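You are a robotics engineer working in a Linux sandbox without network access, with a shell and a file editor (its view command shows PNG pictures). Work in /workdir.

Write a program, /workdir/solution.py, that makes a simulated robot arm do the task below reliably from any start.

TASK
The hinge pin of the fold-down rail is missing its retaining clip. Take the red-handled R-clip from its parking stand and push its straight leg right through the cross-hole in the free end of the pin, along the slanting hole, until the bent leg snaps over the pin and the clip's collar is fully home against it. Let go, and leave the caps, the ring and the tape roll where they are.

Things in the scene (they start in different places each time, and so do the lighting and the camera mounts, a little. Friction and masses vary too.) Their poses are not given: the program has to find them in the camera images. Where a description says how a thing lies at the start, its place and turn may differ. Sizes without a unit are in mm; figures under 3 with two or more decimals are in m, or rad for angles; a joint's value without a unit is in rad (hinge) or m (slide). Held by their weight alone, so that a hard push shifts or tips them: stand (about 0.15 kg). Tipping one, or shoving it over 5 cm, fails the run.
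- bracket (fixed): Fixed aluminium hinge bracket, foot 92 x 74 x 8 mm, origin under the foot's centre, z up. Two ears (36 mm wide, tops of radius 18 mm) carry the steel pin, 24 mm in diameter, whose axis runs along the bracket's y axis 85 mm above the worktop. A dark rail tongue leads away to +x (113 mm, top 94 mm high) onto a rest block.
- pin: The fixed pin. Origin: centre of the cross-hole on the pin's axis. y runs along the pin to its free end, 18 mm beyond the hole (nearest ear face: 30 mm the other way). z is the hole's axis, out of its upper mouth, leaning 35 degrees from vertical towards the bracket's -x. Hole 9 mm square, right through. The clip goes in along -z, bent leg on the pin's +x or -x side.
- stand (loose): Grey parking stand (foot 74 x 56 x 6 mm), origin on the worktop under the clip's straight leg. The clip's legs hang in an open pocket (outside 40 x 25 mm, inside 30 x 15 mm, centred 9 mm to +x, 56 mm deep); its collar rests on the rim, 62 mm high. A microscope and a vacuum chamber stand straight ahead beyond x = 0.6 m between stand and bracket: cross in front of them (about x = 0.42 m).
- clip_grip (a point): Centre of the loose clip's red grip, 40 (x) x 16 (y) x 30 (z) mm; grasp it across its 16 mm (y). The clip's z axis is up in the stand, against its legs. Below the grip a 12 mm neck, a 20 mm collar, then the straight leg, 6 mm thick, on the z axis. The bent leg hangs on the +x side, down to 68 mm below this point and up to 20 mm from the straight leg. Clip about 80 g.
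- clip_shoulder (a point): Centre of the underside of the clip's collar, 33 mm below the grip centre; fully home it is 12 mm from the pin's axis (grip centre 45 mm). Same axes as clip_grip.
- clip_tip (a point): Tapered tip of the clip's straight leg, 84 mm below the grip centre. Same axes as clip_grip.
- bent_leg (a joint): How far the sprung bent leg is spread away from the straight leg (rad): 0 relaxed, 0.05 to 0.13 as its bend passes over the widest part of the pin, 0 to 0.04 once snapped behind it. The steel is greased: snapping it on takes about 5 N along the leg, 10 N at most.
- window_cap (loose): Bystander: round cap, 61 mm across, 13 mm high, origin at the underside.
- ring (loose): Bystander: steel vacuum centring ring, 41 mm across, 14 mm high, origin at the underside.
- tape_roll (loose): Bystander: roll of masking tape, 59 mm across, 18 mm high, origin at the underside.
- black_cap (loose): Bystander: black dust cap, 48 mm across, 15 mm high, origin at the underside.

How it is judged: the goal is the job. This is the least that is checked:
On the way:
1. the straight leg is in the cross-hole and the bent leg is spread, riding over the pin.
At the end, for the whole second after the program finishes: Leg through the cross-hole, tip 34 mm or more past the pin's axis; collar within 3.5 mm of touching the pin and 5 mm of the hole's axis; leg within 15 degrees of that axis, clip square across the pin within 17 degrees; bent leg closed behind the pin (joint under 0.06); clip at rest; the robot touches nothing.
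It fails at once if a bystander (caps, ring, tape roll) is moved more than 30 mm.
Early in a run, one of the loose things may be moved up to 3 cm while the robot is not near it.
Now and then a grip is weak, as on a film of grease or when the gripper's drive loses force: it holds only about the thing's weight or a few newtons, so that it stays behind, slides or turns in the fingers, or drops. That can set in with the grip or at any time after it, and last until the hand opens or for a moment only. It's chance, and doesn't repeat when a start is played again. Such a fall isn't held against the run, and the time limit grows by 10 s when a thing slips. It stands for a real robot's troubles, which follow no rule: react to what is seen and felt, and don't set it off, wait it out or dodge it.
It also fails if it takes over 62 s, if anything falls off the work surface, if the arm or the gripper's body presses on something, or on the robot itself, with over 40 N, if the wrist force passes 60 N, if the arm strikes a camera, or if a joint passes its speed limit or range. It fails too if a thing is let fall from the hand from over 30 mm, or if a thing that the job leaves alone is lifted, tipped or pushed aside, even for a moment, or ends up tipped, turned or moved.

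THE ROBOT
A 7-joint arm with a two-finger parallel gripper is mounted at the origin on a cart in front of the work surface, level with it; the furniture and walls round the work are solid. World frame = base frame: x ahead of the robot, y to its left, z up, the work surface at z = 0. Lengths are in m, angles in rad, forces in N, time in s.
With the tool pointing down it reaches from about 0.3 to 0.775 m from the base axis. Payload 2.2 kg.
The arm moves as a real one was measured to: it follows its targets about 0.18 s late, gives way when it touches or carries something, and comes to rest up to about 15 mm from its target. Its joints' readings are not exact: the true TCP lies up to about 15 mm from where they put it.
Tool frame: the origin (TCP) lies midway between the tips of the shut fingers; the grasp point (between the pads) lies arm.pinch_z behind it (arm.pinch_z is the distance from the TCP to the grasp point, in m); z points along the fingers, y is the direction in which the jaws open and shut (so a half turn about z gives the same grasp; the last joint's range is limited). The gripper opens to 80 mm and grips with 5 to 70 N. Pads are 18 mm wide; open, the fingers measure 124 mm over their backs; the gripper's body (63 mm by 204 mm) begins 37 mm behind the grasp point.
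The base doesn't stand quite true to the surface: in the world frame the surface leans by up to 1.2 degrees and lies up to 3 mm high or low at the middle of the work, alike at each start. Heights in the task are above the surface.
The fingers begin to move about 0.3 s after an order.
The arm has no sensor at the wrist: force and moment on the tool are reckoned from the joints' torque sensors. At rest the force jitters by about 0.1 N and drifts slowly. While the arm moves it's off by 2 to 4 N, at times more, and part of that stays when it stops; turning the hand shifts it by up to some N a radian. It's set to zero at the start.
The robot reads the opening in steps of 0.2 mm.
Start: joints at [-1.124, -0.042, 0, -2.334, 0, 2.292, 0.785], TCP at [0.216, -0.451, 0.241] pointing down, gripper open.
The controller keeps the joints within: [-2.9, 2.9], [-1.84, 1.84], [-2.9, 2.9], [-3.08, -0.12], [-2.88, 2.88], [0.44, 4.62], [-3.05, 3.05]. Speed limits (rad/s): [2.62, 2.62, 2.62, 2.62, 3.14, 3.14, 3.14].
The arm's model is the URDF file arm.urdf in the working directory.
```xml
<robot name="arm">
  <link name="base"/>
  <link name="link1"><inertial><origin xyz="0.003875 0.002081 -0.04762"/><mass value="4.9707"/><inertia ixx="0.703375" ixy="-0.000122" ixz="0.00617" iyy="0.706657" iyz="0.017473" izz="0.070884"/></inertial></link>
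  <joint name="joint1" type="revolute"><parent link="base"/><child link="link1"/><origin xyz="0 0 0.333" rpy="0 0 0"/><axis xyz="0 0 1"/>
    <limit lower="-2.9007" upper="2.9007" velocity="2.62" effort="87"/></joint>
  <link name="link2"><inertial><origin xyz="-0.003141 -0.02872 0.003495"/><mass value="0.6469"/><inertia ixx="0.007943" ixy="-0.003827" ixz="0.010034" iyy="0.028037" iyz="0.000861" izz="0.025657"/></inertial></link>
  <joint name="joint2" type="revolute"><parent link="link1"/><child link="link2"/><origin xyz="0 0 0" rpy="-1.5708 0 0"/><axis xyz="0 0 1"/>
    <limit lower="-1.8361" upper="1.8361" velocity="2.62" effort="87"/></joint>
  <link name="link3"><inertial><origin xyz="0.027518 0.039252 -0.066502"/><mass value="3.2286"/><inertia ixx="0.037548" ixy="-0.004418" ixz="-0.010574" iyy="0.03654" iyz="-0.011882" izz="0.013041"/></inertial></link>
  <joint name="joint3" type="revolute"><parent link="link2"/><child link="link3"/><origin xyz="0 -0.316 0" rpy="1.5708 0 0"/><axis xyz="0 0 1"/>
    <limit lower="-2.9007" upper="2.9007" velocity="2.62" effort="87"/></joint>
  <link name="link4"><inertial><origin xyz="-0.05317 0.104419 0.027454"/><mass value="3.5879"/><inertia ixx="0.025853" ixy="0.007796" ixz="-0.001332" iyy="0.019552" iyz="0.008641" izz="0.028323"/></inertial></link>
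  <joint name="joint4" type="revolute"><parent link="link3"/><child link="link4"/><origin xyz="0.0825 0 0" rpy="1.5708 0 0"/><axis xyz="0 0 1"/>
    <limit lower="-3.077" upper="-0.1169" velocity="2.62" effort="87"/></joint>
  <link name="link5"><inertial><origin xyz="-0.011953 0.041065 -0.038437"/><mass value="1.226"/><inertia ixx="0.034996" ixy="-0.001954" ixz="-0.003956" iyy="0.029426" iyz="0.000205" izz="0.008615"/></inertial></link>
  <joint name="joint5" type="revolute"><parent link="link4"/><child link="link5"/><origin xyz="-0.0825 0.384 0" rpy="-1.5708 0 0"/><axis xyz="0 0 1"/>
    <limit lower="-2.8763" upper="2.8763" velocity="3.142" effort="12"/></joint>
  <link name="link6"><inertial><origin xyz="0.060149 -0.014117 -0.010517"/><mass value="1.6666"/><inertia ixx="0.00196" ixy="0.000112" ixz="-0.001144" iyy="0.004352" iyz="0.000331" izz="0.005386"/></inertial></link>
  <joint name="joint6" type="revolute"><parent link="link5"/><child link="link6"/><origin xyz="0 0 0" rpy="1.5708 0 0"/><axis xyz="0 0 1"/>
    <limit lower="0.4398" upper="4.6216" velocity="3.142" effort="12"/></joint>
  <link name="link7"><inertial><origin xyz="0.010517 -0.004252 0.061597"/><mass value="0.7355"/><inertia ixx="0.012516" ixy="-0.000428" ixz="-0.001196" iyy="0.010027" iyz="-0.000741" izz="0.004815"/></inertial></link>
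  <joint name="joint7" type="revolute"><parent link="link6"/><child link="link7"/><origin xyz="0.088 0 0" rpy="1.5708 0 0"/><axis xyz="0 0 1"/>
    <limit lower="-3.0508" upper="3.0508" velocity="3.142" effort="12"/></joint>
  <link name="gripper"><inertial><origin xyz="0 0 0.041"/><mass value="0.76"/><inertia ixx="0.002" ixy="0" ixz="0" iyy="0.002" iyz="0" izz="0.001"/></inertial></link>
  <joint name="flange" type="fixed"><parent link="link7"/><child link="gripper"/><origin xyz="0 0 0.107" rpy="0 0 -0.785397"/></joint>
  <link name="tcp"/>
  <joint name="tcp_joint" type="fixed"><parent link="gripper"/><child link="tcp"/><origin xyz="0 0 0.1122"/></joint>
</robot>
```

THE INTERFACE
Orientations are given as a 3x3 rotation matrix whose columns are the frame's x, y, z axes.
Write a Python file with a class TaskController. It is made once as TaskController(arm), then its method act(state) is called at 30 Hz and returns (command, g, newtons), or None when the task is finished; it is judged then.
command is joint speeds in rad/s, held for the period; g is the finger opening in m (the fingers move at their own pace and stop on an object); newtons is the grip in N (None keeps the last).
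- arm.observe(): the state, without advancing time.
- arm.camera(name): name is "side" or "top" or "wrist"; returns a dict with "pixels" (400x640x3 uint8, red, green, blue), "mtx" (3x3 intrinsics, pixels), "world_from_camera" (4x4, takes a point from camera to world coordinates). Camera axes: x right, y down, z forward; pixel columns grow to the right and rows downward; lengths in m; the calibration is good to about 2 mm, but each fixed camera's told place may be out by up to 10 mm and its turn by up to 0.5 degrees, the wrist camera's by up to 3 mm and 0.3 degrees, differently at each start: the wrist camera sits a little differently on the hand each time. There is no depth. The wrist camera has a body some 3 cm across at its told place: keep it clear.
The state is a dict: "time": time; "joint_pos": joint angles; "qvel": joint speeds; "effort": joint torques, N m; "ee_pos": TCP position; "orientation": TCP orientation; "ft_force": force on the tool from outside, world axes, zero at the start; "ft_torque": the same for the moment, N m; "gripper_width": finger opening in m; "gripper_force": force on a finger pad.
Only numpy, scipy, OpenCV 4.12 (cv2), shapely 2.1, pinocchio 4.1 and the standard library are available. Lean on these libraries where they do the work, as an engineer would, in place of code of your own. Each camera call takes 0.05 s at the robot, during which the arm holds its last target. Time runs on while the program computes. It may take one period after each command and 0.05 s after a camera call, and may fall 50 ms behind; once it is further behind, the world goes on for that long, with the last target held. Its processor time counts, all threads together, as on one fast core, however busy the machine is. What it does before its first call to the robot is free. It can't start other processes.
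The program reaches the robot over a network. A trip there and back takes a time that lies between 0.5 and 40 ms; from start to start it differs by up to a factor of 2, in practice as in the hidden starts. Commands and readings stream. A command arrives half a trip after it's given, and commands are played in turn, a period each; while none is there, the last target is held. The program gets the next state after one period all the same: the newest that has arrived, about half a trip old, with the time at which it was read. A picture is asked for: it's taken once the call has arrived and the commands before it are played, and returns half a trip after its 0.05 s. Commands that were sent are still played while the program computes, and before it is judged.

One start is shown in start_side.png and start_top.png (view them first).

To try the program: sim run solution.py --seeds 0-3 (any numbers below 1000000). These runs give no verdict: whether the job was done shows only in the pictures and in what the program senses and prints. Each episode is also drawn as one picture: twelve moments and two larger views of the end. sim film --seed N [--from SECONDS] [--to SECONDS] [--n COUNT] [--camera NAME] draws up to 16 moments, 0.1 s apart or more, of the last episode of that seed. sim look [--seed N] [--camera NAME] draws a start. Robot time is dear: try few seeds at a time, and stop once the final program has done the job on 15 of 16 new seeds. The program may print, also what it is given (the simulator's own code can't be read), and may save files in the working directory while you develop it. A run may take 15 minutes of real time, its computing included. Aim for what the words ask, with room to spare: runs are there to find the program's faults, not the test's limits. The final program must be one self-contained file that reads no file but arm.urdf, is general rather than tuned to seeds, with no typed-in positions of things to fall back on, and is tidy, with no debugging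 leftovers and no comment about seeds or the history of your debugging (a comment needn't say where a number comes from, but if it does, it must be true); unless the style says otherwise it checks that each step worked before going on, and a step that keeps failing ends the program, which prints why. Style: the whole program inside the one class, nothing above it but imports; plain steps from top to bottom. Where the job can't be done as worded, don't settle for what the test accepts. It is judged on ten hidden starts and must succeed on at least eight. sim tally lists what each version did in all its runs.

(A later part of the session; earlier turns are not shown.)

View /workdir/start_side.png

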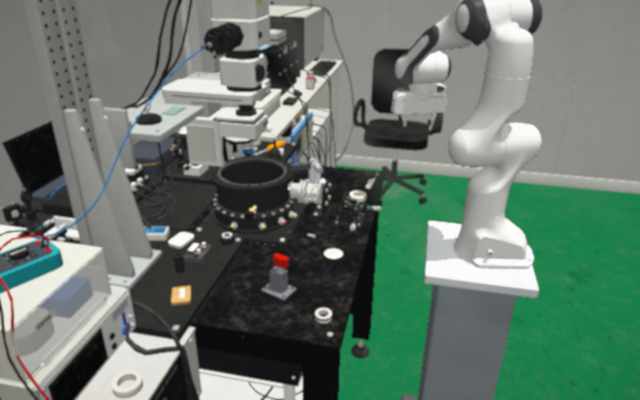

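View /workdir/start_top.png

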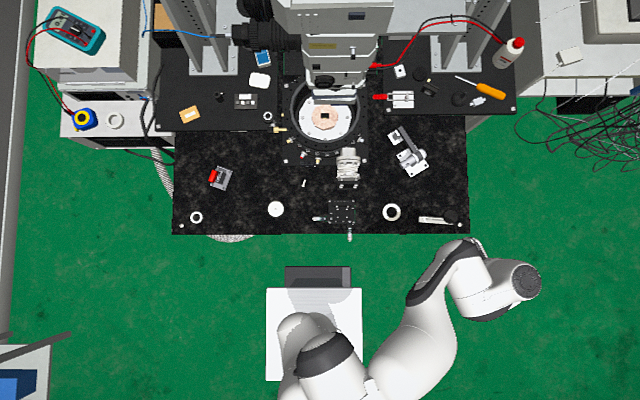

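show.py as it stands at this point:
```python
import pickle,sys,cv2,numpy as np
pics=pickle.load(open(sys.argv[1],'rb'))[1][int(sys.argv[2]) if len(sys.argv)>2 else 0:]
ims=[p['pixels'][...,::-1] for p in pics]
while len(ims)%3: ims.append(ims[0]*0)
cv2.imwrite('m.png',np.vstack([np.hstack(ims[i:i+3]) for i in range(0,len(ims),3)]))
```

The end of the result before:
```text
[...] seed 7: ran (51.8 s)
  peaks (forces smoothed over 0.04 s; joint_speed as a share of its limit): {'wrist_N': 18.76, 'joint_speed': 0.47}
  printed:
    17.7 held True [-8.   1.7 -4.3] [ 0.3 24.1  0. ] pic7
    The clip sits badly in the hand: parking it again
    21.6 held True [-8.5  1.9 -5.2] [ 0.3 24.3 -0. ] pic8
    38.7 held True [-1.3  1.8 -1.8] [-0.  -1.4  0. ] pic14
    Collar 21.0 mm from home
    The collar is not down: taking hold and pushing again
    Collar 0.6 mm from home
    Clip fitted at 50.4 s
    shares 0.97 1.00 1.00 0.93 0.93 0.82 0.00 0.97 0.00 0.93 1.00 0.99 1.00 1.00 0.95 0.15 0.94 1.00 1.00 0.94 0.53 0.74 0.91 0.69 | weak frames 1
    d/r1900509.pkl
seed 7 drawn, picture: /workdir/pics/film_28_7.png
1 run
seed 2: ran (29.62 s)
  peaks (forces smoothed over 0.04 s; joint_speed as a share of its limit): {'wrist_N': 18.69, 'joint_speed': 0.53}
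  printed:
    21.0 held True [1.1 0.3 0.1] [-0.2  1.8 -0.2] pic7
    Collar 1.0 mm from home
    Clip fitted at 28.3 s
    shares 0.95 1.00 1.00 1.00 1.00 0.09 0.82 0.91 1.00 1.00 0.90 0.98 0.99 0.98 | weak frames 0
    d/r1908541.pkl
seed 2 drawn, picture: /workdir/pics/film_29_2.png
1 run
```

```bash
cd /workdir; sim run solution.py --seeds 100-107
```

```bash
cd /workdir; sed -n 1,275p solution.py
```

```text
seed 100: ran (25.02 s)
  peaks (forces smoothed over 0.04 s; joint_speed as a share of its limit): {'wrist_N': 19.38, 'joint_speed': 0.47}
  printed:
    Collar 0.7 mm from home
    Clip fitted at 23.7 s
seed 101: ran (25.69 s)
  peaks (forces smoothed over 0.04 s; joint_speed as a share of its limit): {'wrist_N': 19.19, 'joint_speed': 0.48}
  printed:
    Collar 1.1 mm from home
    Clip fitted at 24.3 s
seed 102: ran (24.95 s)
  peaks (forces smoothed over 0.04 s; joint_speed as a share of its limit): {'wrist_N': 19.18, 'joint_speed': 0.48}
  printed:
    Collar 1.0 mm from home
    Clip fitted at 23.6 s
seed 103: ran (25.9 s, 0.22 s of it while the program computed)
  peaks (forces smoothed over 0.04 s; joint_speed as a share of its limit): {'wrist_N': 17.27, 'joint_speed': 0.5}
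  printed:
    Collar 1.1 mm from home
    Clip fitted at 24.6 s
seed 104: ran (25.32 s)
  peaks (forces smoothed over 0.04 s; joint_speed as a share of its limit): {'wrist_N': 18.37, 'joint_speed': 0.46}
  printed:
    Collar 1.0 mm from home
    Clip fitted at 24.0 s
seed 105: ran (24.96 s)
  peaks (forces smoothed over 0.04 s; joint_speed as a share of its limit): {'wrist_N': 21.99, 'joint_speed': 0.48}
  printed:
    Collar 1.3 mm from home
    Clip fitted at 23.6 s
seed 106: ran (25.26 s)
  peaks (forces smoothed over 0.04 s; joint_speed as a share of its limit): {'wrist_N': 20.08, 'joint_speed': 0.49}
  printed:
    Collar 1.1 mm from home
    Clip fitted at 23.9 s
seed 107: ran (25.25 s)
  peaks (forces smoothed over 0.04 s; joint_speed as a share of its limit): {'wrist_N': 17.68, 'joint_speed': 0.51}
  printed:
    Collar 0.9 mm from home
    Clip fitted at 23.9 s
seed 100 drawn, picture: /workdir/pics/film_37_100.png
seed 101 drawn, picture: /workdir/pics/film_37_101.png
seed 102 drawn, picture: /workdir/pics/film_37_102.png
seed 103 drawn, picture: /workdir/pics/film_37_103.png
seed 104 drawn, picture: /workdir/pics/film_37_104.png
seed 105 drawn, picture: /workdir/pics/film_37_105.png
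seed 106 drawn, picture: /workdir/pics/film_37_106.png
seed 107 drawn, picture: /workdir/pics/film_37_107.png
8 run
```

```text
import itertools

import cv2
import numpy as np
import pinocchio as pin
import shapely
from scipy.interpolate import CubicSpline, PchipInterpolator


class TaskController:
    """Takes the R-clip from its stand and snaps it onto the hinge pin.

    Steps that take time are generators that yield one joint-speed command per period.
    Poses are 4x4 matrices; self.held is the clip's pose in the tool frame. Pin and clip are
    both measured with the wrist camera, so the errors of its mount and of the joint readings
    largely drop out of their relative pose.
    """

    DT = 1 / 30

    # The job's geometry, in m and rad.
    GRIP_HEIGHT = 0.095   # grip centre above the worktop when parked
    LEG = 0.084           # grip centre to the tip of the straight leg
    HOME = 0.045          # grip centre to the pin's axis when fully home
    PIN_RADIUS = 0.012
    HOLE_LEAN = np.radians(35)
    LANE_X = 0.42         # where to cross in front of the microscope
    LANE_Z = 0.23
    GRIP_FORCE = 70.0     # N

    # The arm's servo as identified from its motion, per joint or per Cartesian axis.
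    JOINT_STIFFNESS = np.array([40, 30, 50, 25, 35, 25, 10.0])
    JOINT_DAMPING = np.array([4.3, 5.6, 6.0, 5.3, 3.2, 2.3, 1.1])
    HAND_STIFFNESS = np.repeat([360, 11.0], 3)
    HAND_DAMPING = np.repeat([33, 1.4], 3)
    FRICTION = np.array([0.77, 1.13, 0.61, 0.89, 0.81, 0.53, 0.42])
    TORQUE_OFFSET = np.array([-0.33, -0.58, -0.22, 0.61, -0.1, 0, 0])

    def __init__(self, arm):
        cv2.setNumThreads(1)
        self.arm = arm
        self.model = pin.buildModelFromUrdf("arm.urdf")
        self.data = self.model.createData()
        self.build_shapes()
        self.pin_in_bracket = self.pose([0, 0.046, 0.085], pitch=-self.HOLE_LEAN)
        self.tool_in_clip = self.pose([0, 0, -arm.pinch_z - 0.002]) @ np.diag([1.0, -1, -1, 1])
        self.opening = 0.08
        self.steps = None

    def act(self, state):
        self.state = state
        if self.steps is None:
            self.start()
            self.steps = self.job()
        try:
            speeds = next(self.steps, None)
        except RuntimeError as why:
            print(f"Stopped at {state['time']:.1f} s: {why}")
            return None
        return None if speeds is None else (speeds, self.opening, self.GRIP_FORCE)

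    # ---------------------------------------------------------------- the job

    def job(self):
        self.survey()
        yield from self.measure_bracket()
        for _ in range(4):
            if not (yield from self.pick()):
                continue
            if (yield from self.thread()):
                break
            yield from self.put_back()
        else:
            raise RuntimeError("the clip's leg could not be brought into the hole")
        for attempt in range(3):
            if attempt:
                print("The collar is not down: taking hold and pushing again")
                yield from self.grasp()
            yield from self.press_home()
            yield from self.let_go()
            if self.is_home():
                print(f"Clip fitted at {self.state['time']:.1f} s")
                return
        raise RuntimeError("the clip does not go fully home")

    def survey(self):
        """Rough places of clip and bracket, from the top camera."""
        view = self.look("top")
        count, _, stats, centres = cv2.connectedComponentsWithStats((view["red"] > 60).astype(np.uint8))
        blobs = [(stats[i, cv2.CC_STAT_AREA], self.on_level(view, centres[i], self.GRIP_HEIGHT))
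                 for i in range(1, count)]
        blobs = [blob for blob in blobs if blob[1][0] > 0.3 and np.hypot(*blob[1][:2]) < 0.75]
        if not blobs:
            raise RuntimeError("no red grip within reach")
        self.clip = self.pose(max(blobs, key=lambda blob: blob[0])[1])
        other_side = self.pose([0.54, -0.4 * np.sign(self.clip[1, 3]), 0])
        self.bracket = self.search(view, "grey", self.bracket_parts, other_side, np.arange(0, 360, 8), 0.23)

    def measure_bracket(self):
        """The bracket's exact pose, from the wrist camera looking down the hole."""
        for _ in range(3):
            yield from self.cross(self.on_hole_axis(0.15, -0.02) @ self.tool_in_clip)
            yield from self.wait(0.2)
            view = self.look()
            guess = self.search(view, "grey", self.bracket_parts, self.bracket, np.arange(-12, 13, 3), 0.06)
            self.bracket, share = self.fit(view, [("grey", self.bracket_parts)], guess, [20, 20, 20, 2, 2, 6], 10)
            if share > 0.7:
                return
        raise RuntimeError("the bracket's outline does not match the picture")

    def pick(self):
        """Draw the clip out of its stand. False if it stayed behind or slid."""
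        self.opening = 0.06
        yield from self.cross(self.clip @ self.pose([0, 0, 0.10]) @ self.tool_in_clip)
        yield from self.wait(0.2)
        view = self.look()
        yaw = np.degrees(np.arctan2(self.clip[1, 0], self.clip[0, 0]))
        guess = self.search(view, "red", self.grip_parts, self.clip, np.arange(-90, 90, 6) - yaw, 0.07)
        self.clip, share = self.fit(view, [("red", self.grip_parts)], guess, [10, 10, 10, 0.5, 0.5, 8], 6)
        if share < 0.7:
            raise RuntimeError("the clip is not upright in its stand")
        yield from self.move(self.clip @ self.pose([0, 0, 0.035]) @ self.tool_in_clip)
        yield from self.settle()
        clip, share = self.fit(self.look(), [("red", self.grip_parts)], self.clip, [5, 5, 5, 1, 1, 3], 12)
        if share < 0.7:
            print("The grip is not where it was seen: looking again")
            return False
        self.clip = clip
        yield from self.grasp()
        yield from self.move(self.holding_at(self.clip, 0.02))
        yield from self.wait(0.2)
        if self.has_slipped(0.002) or self.state["gripper_force"] < self.GRIP_FORCE / 2:
            print("The grip is weak: taking the clip again")
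            yield from self.advance(self.clip, 0.0, 0.03, 4)
            yield from self.open_hand()
            return False
        yield from self.move(self.holding_at(self.clip, 0.085))
        if not self.holding():
            print("The clip slid out over the stand: taking it again")
            yield from self.open_hand()
            return False
        return True

    def grasp(self):
        """Close the hand on the grip, which was last seen at self.clip."""
        yield from self.move(self.clip @ self.tool_in_clip)
        yield from self.settle()
        self.opening = 0.0
        for _ in range(45):
            yield from self.wait(self.DT)
            if self.state["gripper_width"] < 0.018:
                break
        yield from self.wait(0.25)
        if not self.holding():
            raise RuntimeError("the fingers did not close on the grip")
        self.held, _ = self.fit_held(self.look(), np.linalg.inv(self.tool_in_clip), 1)

    def thread(self):
        """Bring the straight leg well into the hole. False if the clip sits too badly in the hand."""
        mouth = self.LEG + self.PIN_RADIUS
        for _ in range(4):
            # Below the pin the legs show against the dark worktop.
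            yield from self.cross(self.holding_at(self.on_hole_axis(0, -0.03), mouth + 0.03))
            yield from self.wait(0.2)
            if not self.measure_held() or not self.sits_square():
                return False
            yield from self.move(self.holding_at(self.on_hole_axis(0), mouth + 0.01))
            yield from self.wait(0.3)
            view = self.look()
            self.update_bracket(view, view["tool"] @ self.held)
            yield from self.move(self.holding_at(self.on_hole_axis(0), mouth + 0.008))
            yield from self.settle()
            if self.has_slipped(0.0012):
                print("The clip moved in the hand: lining it up again")
                continue
            if not (yield from self.advance(self.on_hole_axis(0), mouth - 0.008, 0.015, 6)):
                yield from self.advance(self.on_hole_axis(0), mouth - 0.022, 0.03, 8)
            yield from self.wait(0.15)
            if self.has_slipped(0.002):
                print("The clip moved in the hand on the way in")
            tip = np.linalg.solve(self.on_hole_axis(0), self.tool() @ self.held @ [0, 0, -self.LEG, 1])
            if tip[2] < -0.002 and np.hypot(*tip[:2]) < 0.009:
                return True
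            print("The leg did not enter the hole: backing out")
            yield from self.move(self.holding_at(self.on_hole_axis(0), mouth + 0.025))
        return False

    def put_back(self):
        """Park the clip again, so that it can be taken afresh."""
        print("The clip sits badly in the hand: parking it again")
        for _ in range(3):
            yield from self.cross(self.clip @ self.pose([-0.04, 0, 0.095]) @ self.tool_in_clip)
            yield from self.wait(0.3)
            if not self.measure_held():
                continue
            yield from self.move(self.holding_at(self.clip, 0.075))
            yield from self.move(self.holding_at(self.clip, 0.06))
            yield from self.settle()
            if not self.has_slipped(0.003) and not (yield from self.advance(self.clip, 0.02, 0.025, 5)):
                yield from self.advance(self.clip, 0.0, 0.03, 4)
                yield from self.open_hand()
                yield from self.move(self.pose([0, 0, 0.04]) @ self.tool())
                return
            yield from self.move(self.holding_at(self.clip, 0.08))
        raise RuntimeError("the legs do not go back into the stand")

    def press_home(self):
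        """Push until the collar stops the clip, or as far as the collar should let it."""
        yield from self.advance(self.on_hole_axis(0), self.HOME - 0.004, 0.025, 12)

    def let_go(self):
        """Open the hand and draw it back off the grip."""
        yield from self.open_hand()
        yield from self.move(self.tool() @ self.pose([0, 0, -0.055]))
        yield from self.wait(0.3)

    def open_hand(self):
        self.opening = 0.045
        for _ in range(45):
            yield from self.wait(self.DT)
            if self.state["gripper_width"] > 0.04:
                return
        raise RuntimeError("the hand does not open")

    # ---------------------------------------------------------------- checks

    def holding(self):
        return 0.012 < self.state["gripper_width"] < 0.02

    def sits_square(self):
        """Whether the clip is close enough to its proper seat in the hand to be fitted."""
        slip = self.tool_in_clip @ self.held
        return np.linalg.norm(slip[:3, 3]) < 0.012 and slip[2, 2] > np.cos(np.radians(15))

    def fit_held(self, view, guess, pitch_doubt, legs=None):
        """Fit the clip's pose in the hand, where the pads leave it free only to slide and to pitch."""
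        layers = [("red", self.grip_parts)] + ([("grey", legs)] if legs else [])
        finger = self.shadow(view, view["tool"], self.near_finger)
        clip, share = self.fit(view, layers, view["tool"] @ guess, [4, 2, 4, 0.3, pitch_doubt, 0.3], 12, [finger])
        return np.linalg.solve(view["tool"], clip), share

    def has_slipped(self, tolerance):
        """Whether the clip has moved in the hand, going by its grip alone. If so, follow it."""
        view, before = self.look(), self.held
        fits = [self.fit_held(view, before, 0.5)]
        if fits[0][1] < 0.8:
            fits += [self.fit_held(view, before @ self.pose([0, 0, slide]), 3) for slide in (-0.016, -0.008, 0.008, 0.016)]
        now, share = max(fits, key=lambda fit: fit[1])
        if share < 0.7 or not self.holding():
            return True
        moved = np.linalg.norm((now - before) @ [0, 0, -self.LEG, 1]) > tolerance
        if moved:
            self.held = now
        return moved

    def measure_held(self):
        """Measure the clip's pose in the hand from grip and legs. False if the outline does not match."""
        if not self.holding():
            raise RuntimeError("the clip has fallen out of the hand")
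        view = self.look()
        fits = [self.fit_held(view, self.held, 4, legs) for legs in self.leg_parts]
        if max(share for _, share in fits) < 0.8:
            square = np.linalg.inv(self.tool_in_clip)
            fits += [self.fit_held(view, square @ self.pose([0, 0, 0], pitch=pitch) @ self.pose([0, 0, -slide]), 6, legs)
                     for pitch in np.radians(np.arange(-30, 41, 10)) for slide in (0, 0.01) for legs in self.leg_parts]
        held, share = max(fits, key=lambda fit: fit[1])
        if share > 0.6:
            self.held = held
        return share > 0.6

    def update_bracket(self, view, clip):
        """Refine the bracket's pose, leaving out what the clip hides."""
        cover = [self.shadow(view, clip, parts) for parts in (self.grip_parts, self.leg_parts[0])]
        self.bracket, share = self.fit(view, [("grey", self.bracket_parts)], self.bracket, [5, 5, 5, 1, 1, 1], 8, cover)
        if share < 0.6:
```

```bash
cd /workdir; sed -i "s/# The arm's servo as identified from its motion, per joint or per Cartesian axis./# An approximate model of the arm's servo, per joint or per Cartesian axis./; s/The bracket's exact pose, from/The bracket's fine pose, from/" solution.py; cat solution.py dev_tail.txt > dev.py; sim run dev.py --seeds 103; python3 show.py $(ls -t d/r*|head -1) 2
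```

View /workdir/m.png

```text
seed 103: ran (25.95 s, 0.27 s of it while the program computed)
  peaks (forces smoothed over 0.04 s; joint_speed as a share of its limit): {'wrist_N': 17.15, 'joint_speed': 0.5}
  printed:
    16.8 held True [-1.2 -0.4 -0.8] [-0.  -1.7 -0.1] pic7
    Collar 0.9 mm from home
    Clip fitted at 24.6 s
    shares 0.91 1.00 0.99 0.99 1.00 0.77 0.24 0.09 0.11 0.09 0.12 0.78 0.20 0.76 0.30 0.77 0.23 0.78 0.22 0.78 0.24 0.77 0.22 0.55 | weak frames 0
    d/r1935513.pkl
seed 103 drawn, picture: /workdir/pics/film_38_103.png
1 run
```

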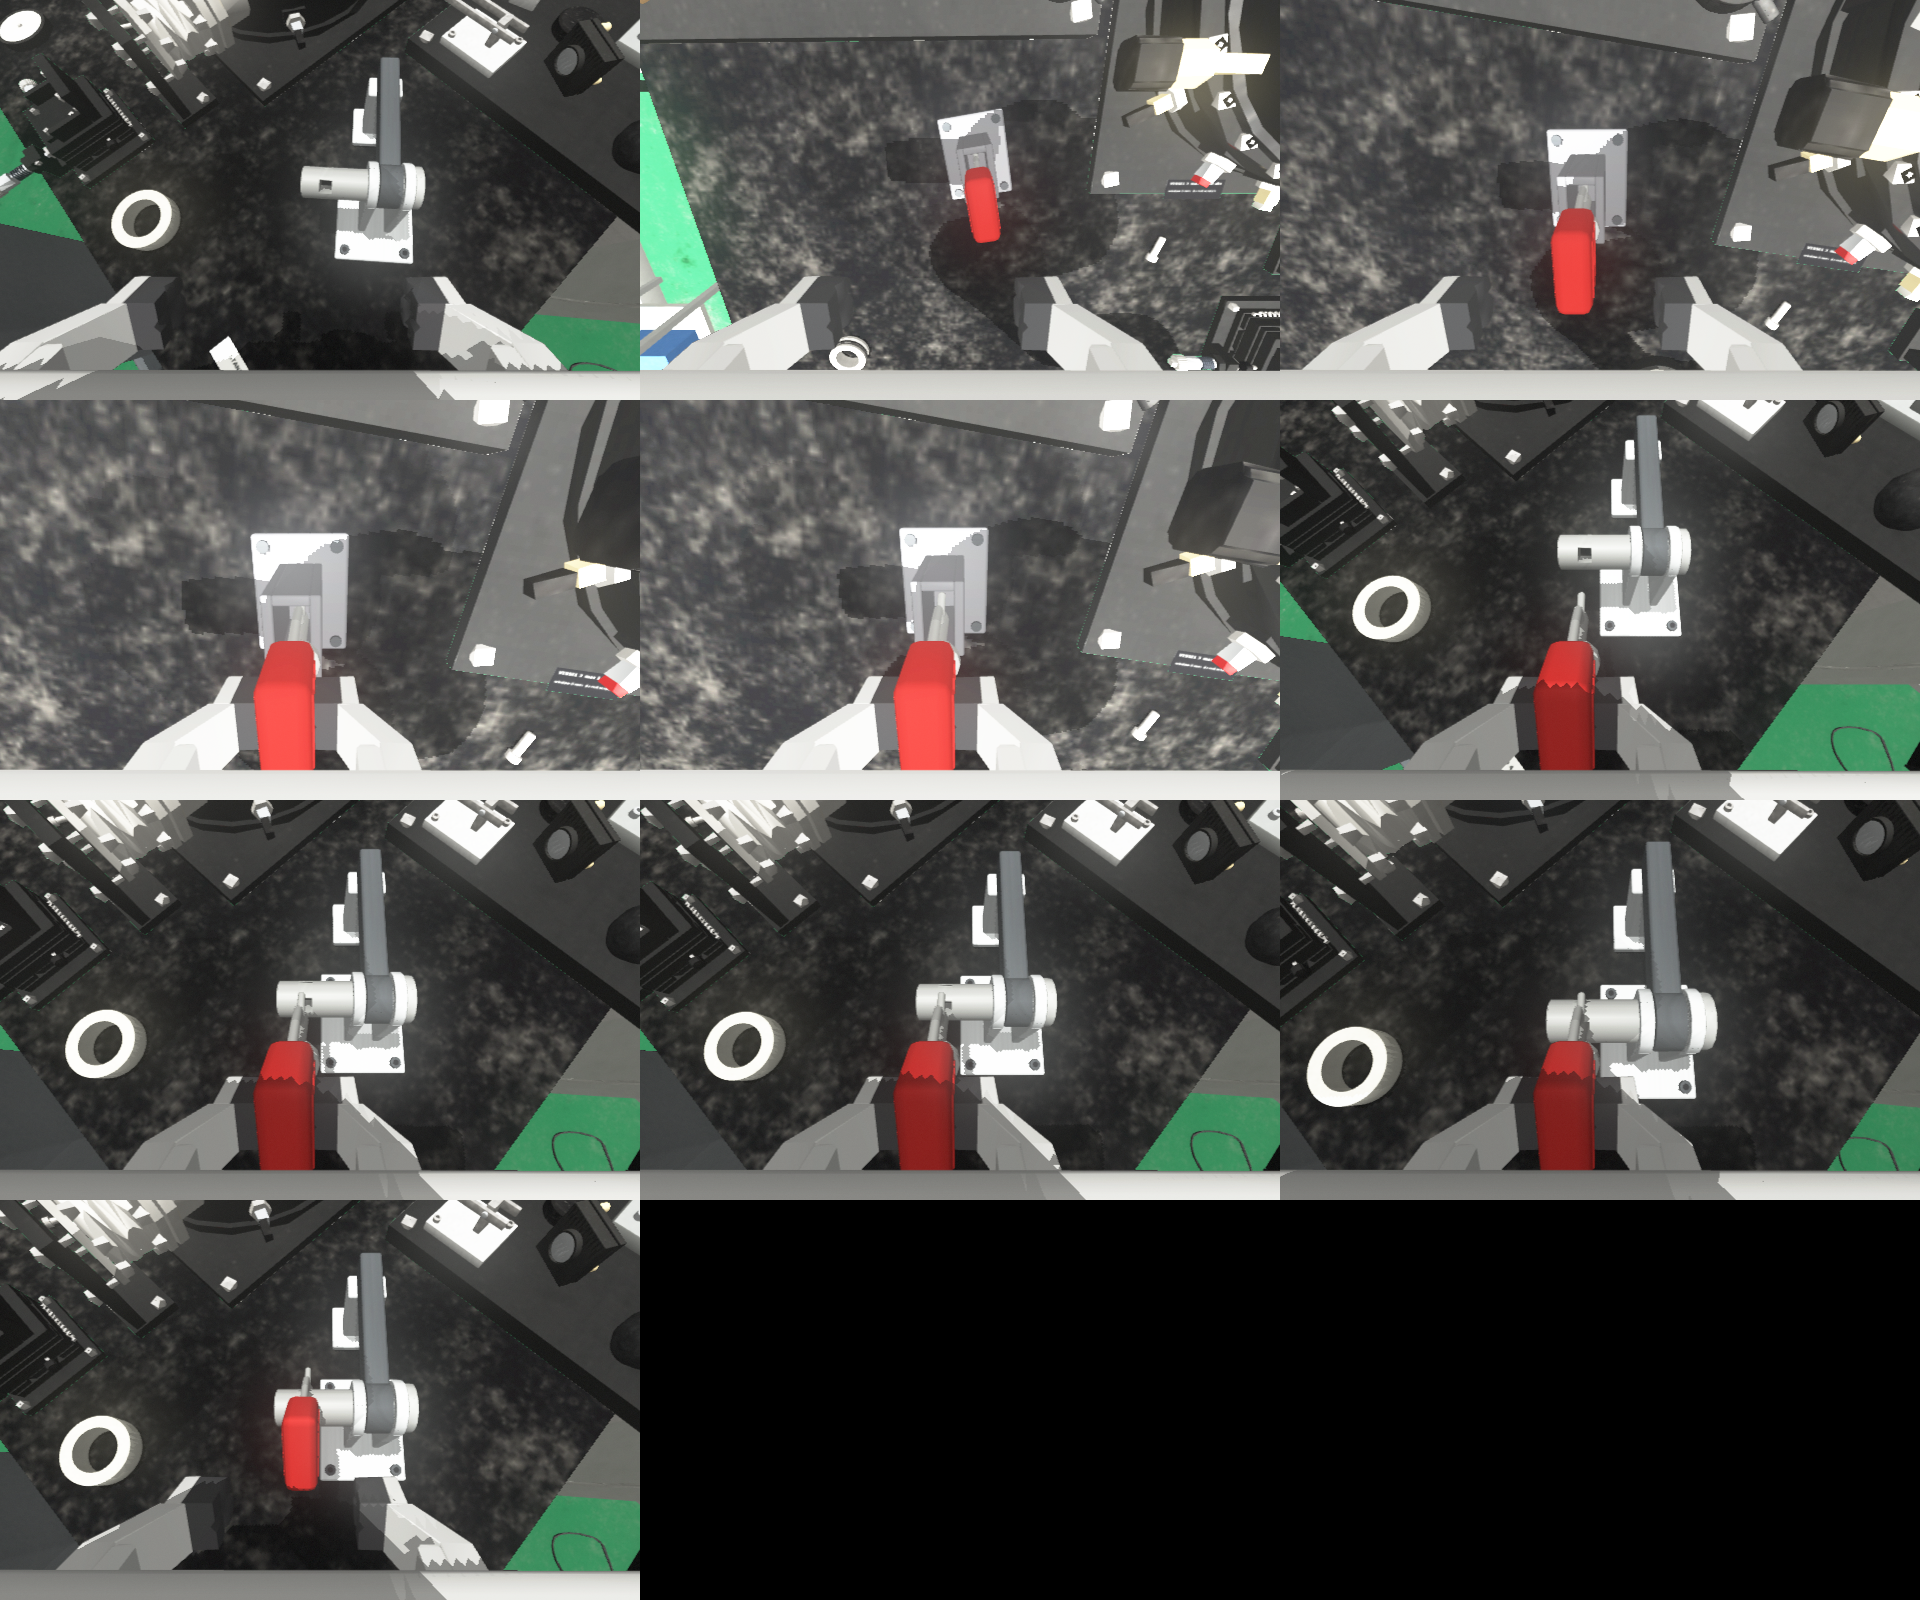

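```bash
cd /workdir; sim run solution.py --seeds 108-115 | grep -v drawn; sim tally | tail -6; python3 - <<'E'
import cv2,glob,numpy as np
ims=[]
for s in range(100,116):
    f=sorted(glob.glob(f'pics/film_*_{s}.png'))[0];im=cv2.imread(f);c=im[675:1125,0:600][150:400,170:450].astype(float)
    c=cv2.resize(np.clip(c*1.3,0,255).astype(np.uint8),None,fx=1.6,fy=1.6);cv2.putText(c,str(s),(5,25),0,.8,(0,255,255),2);ims.append(c)
cv2.imwrite('m.png',np.vstack([np.hstack(ims[i:i+4]) for i in range(0,16,4)]))
E
```

View /workdir/m.png

```text
seed 108: ran (24.79 s)
  peaks (forces smoothed over 0.04 s; joint_speed as a share of its limit): {'wrist_N': 18.34, 'joint_speed': 0.52}
  printed:
    Collar 0.6 mm from home
    Clip fitted at 23.4 s
seed 109: ran (24.96 s)
  peaks (forces smoothed over 0.04 s; joint_speed as a share of its limit): {'wrist_N': 18.68, 'joint_speed': 0.49}
  printed:
    Collar 0.9 mm from home
    Clip fitted at 23.6 s
seed 110: ran (25.22 s)
  peaks (forces smoothed over 0.04 s; joint_speed as a share of its limit): {'wrist_N': 19.09, 'joint_speed': 0.49}
  printed:
    Collar 1.0 mm from home
    Clip fitted at 23.9 s
seed 111: stopped at 62.00 s: out of time (62.0 s, 1.25 s of it while the program computed)
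  peaks (forces smoothed over 0.04 s; joint_speed as a share of its limit): {'wrist_N': 6.13, 'joint_speed': 0.53}
  printed:
    The clip sits badly in the hand: parking it again
    The clip sits badly in the hand: parking it again
    The clip sits badly in the hand: parking it again
seed 112: ran (25.18 s)
  peaks (forces smoothed over 0.04 s; joint_speed as a share of its limit): {'wrist_N': 18.73, 'joint_speed': 0.48}
  printed:
    Collar 1.4 mm from home
    Clip fitted at 23.8 s
seed 113: ran (25.82 s)
  peaks (forces smoothed over 0.04 s; joint_speed as a share of its limit): {'wrist_N': 19.31, 'joint_speed': 0.49}
  printed:
    Collar 0.9 mm from home
    Clip fitted at 24.5 s
seed 114: ran (25.89 s)
  peaks (forces smoothed over 0.04 s; joint_speed as a share of its limit): {'wrist_N': 19.05, 'joint_speed': 0.5}
  printed:
    Collar 1.0 mm from home
    Clip fitted at 24.5 s
seed 115: ran (24.72 s)
  peaks (forces smoothed over 0.04 s; joint_speed as a share of its limit): {'wrist_N': 18.37, 'joint_speed': 0.51}
  printed:
    Collar 0.7 mm from home
    Clip fitted at 23.4 s
8 run
version 10, dev.py: 8 runs, on seeds 12-19; peak wrist force 20 N, highest fall 0 mm, largest shift of a thing to be left alone 0 mm
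version 11, f.py: 1 runs, on seeds 7; peak wrist force 19 N, highest fall 0 mm, largest shift of a thing to be left alone 1 mm
version 12, f.py: 1 runs, on seeds 2; peak wrist force 19 N, highest fall 0 mm, largest shift of a thing to be left alone 0 mm
version 13, solution.py: 8 runs, on seeds 100-107; peak wrist force 22 N, highest fall 0 mm, largest shift of a thing to be left alone 0 mm
version 14, dev.py: 1 runs, on seeds 103; peak wrist force 17 N, highest fall 0 mm, largest shift of a thing to be left alone 0 mm
version 15, solution.py as it stands: 8 runs, on seeds 108-115; peak wrist force 19 N, highest fall 0 mm, largest shift of a thing to be left alone 2 mm
```

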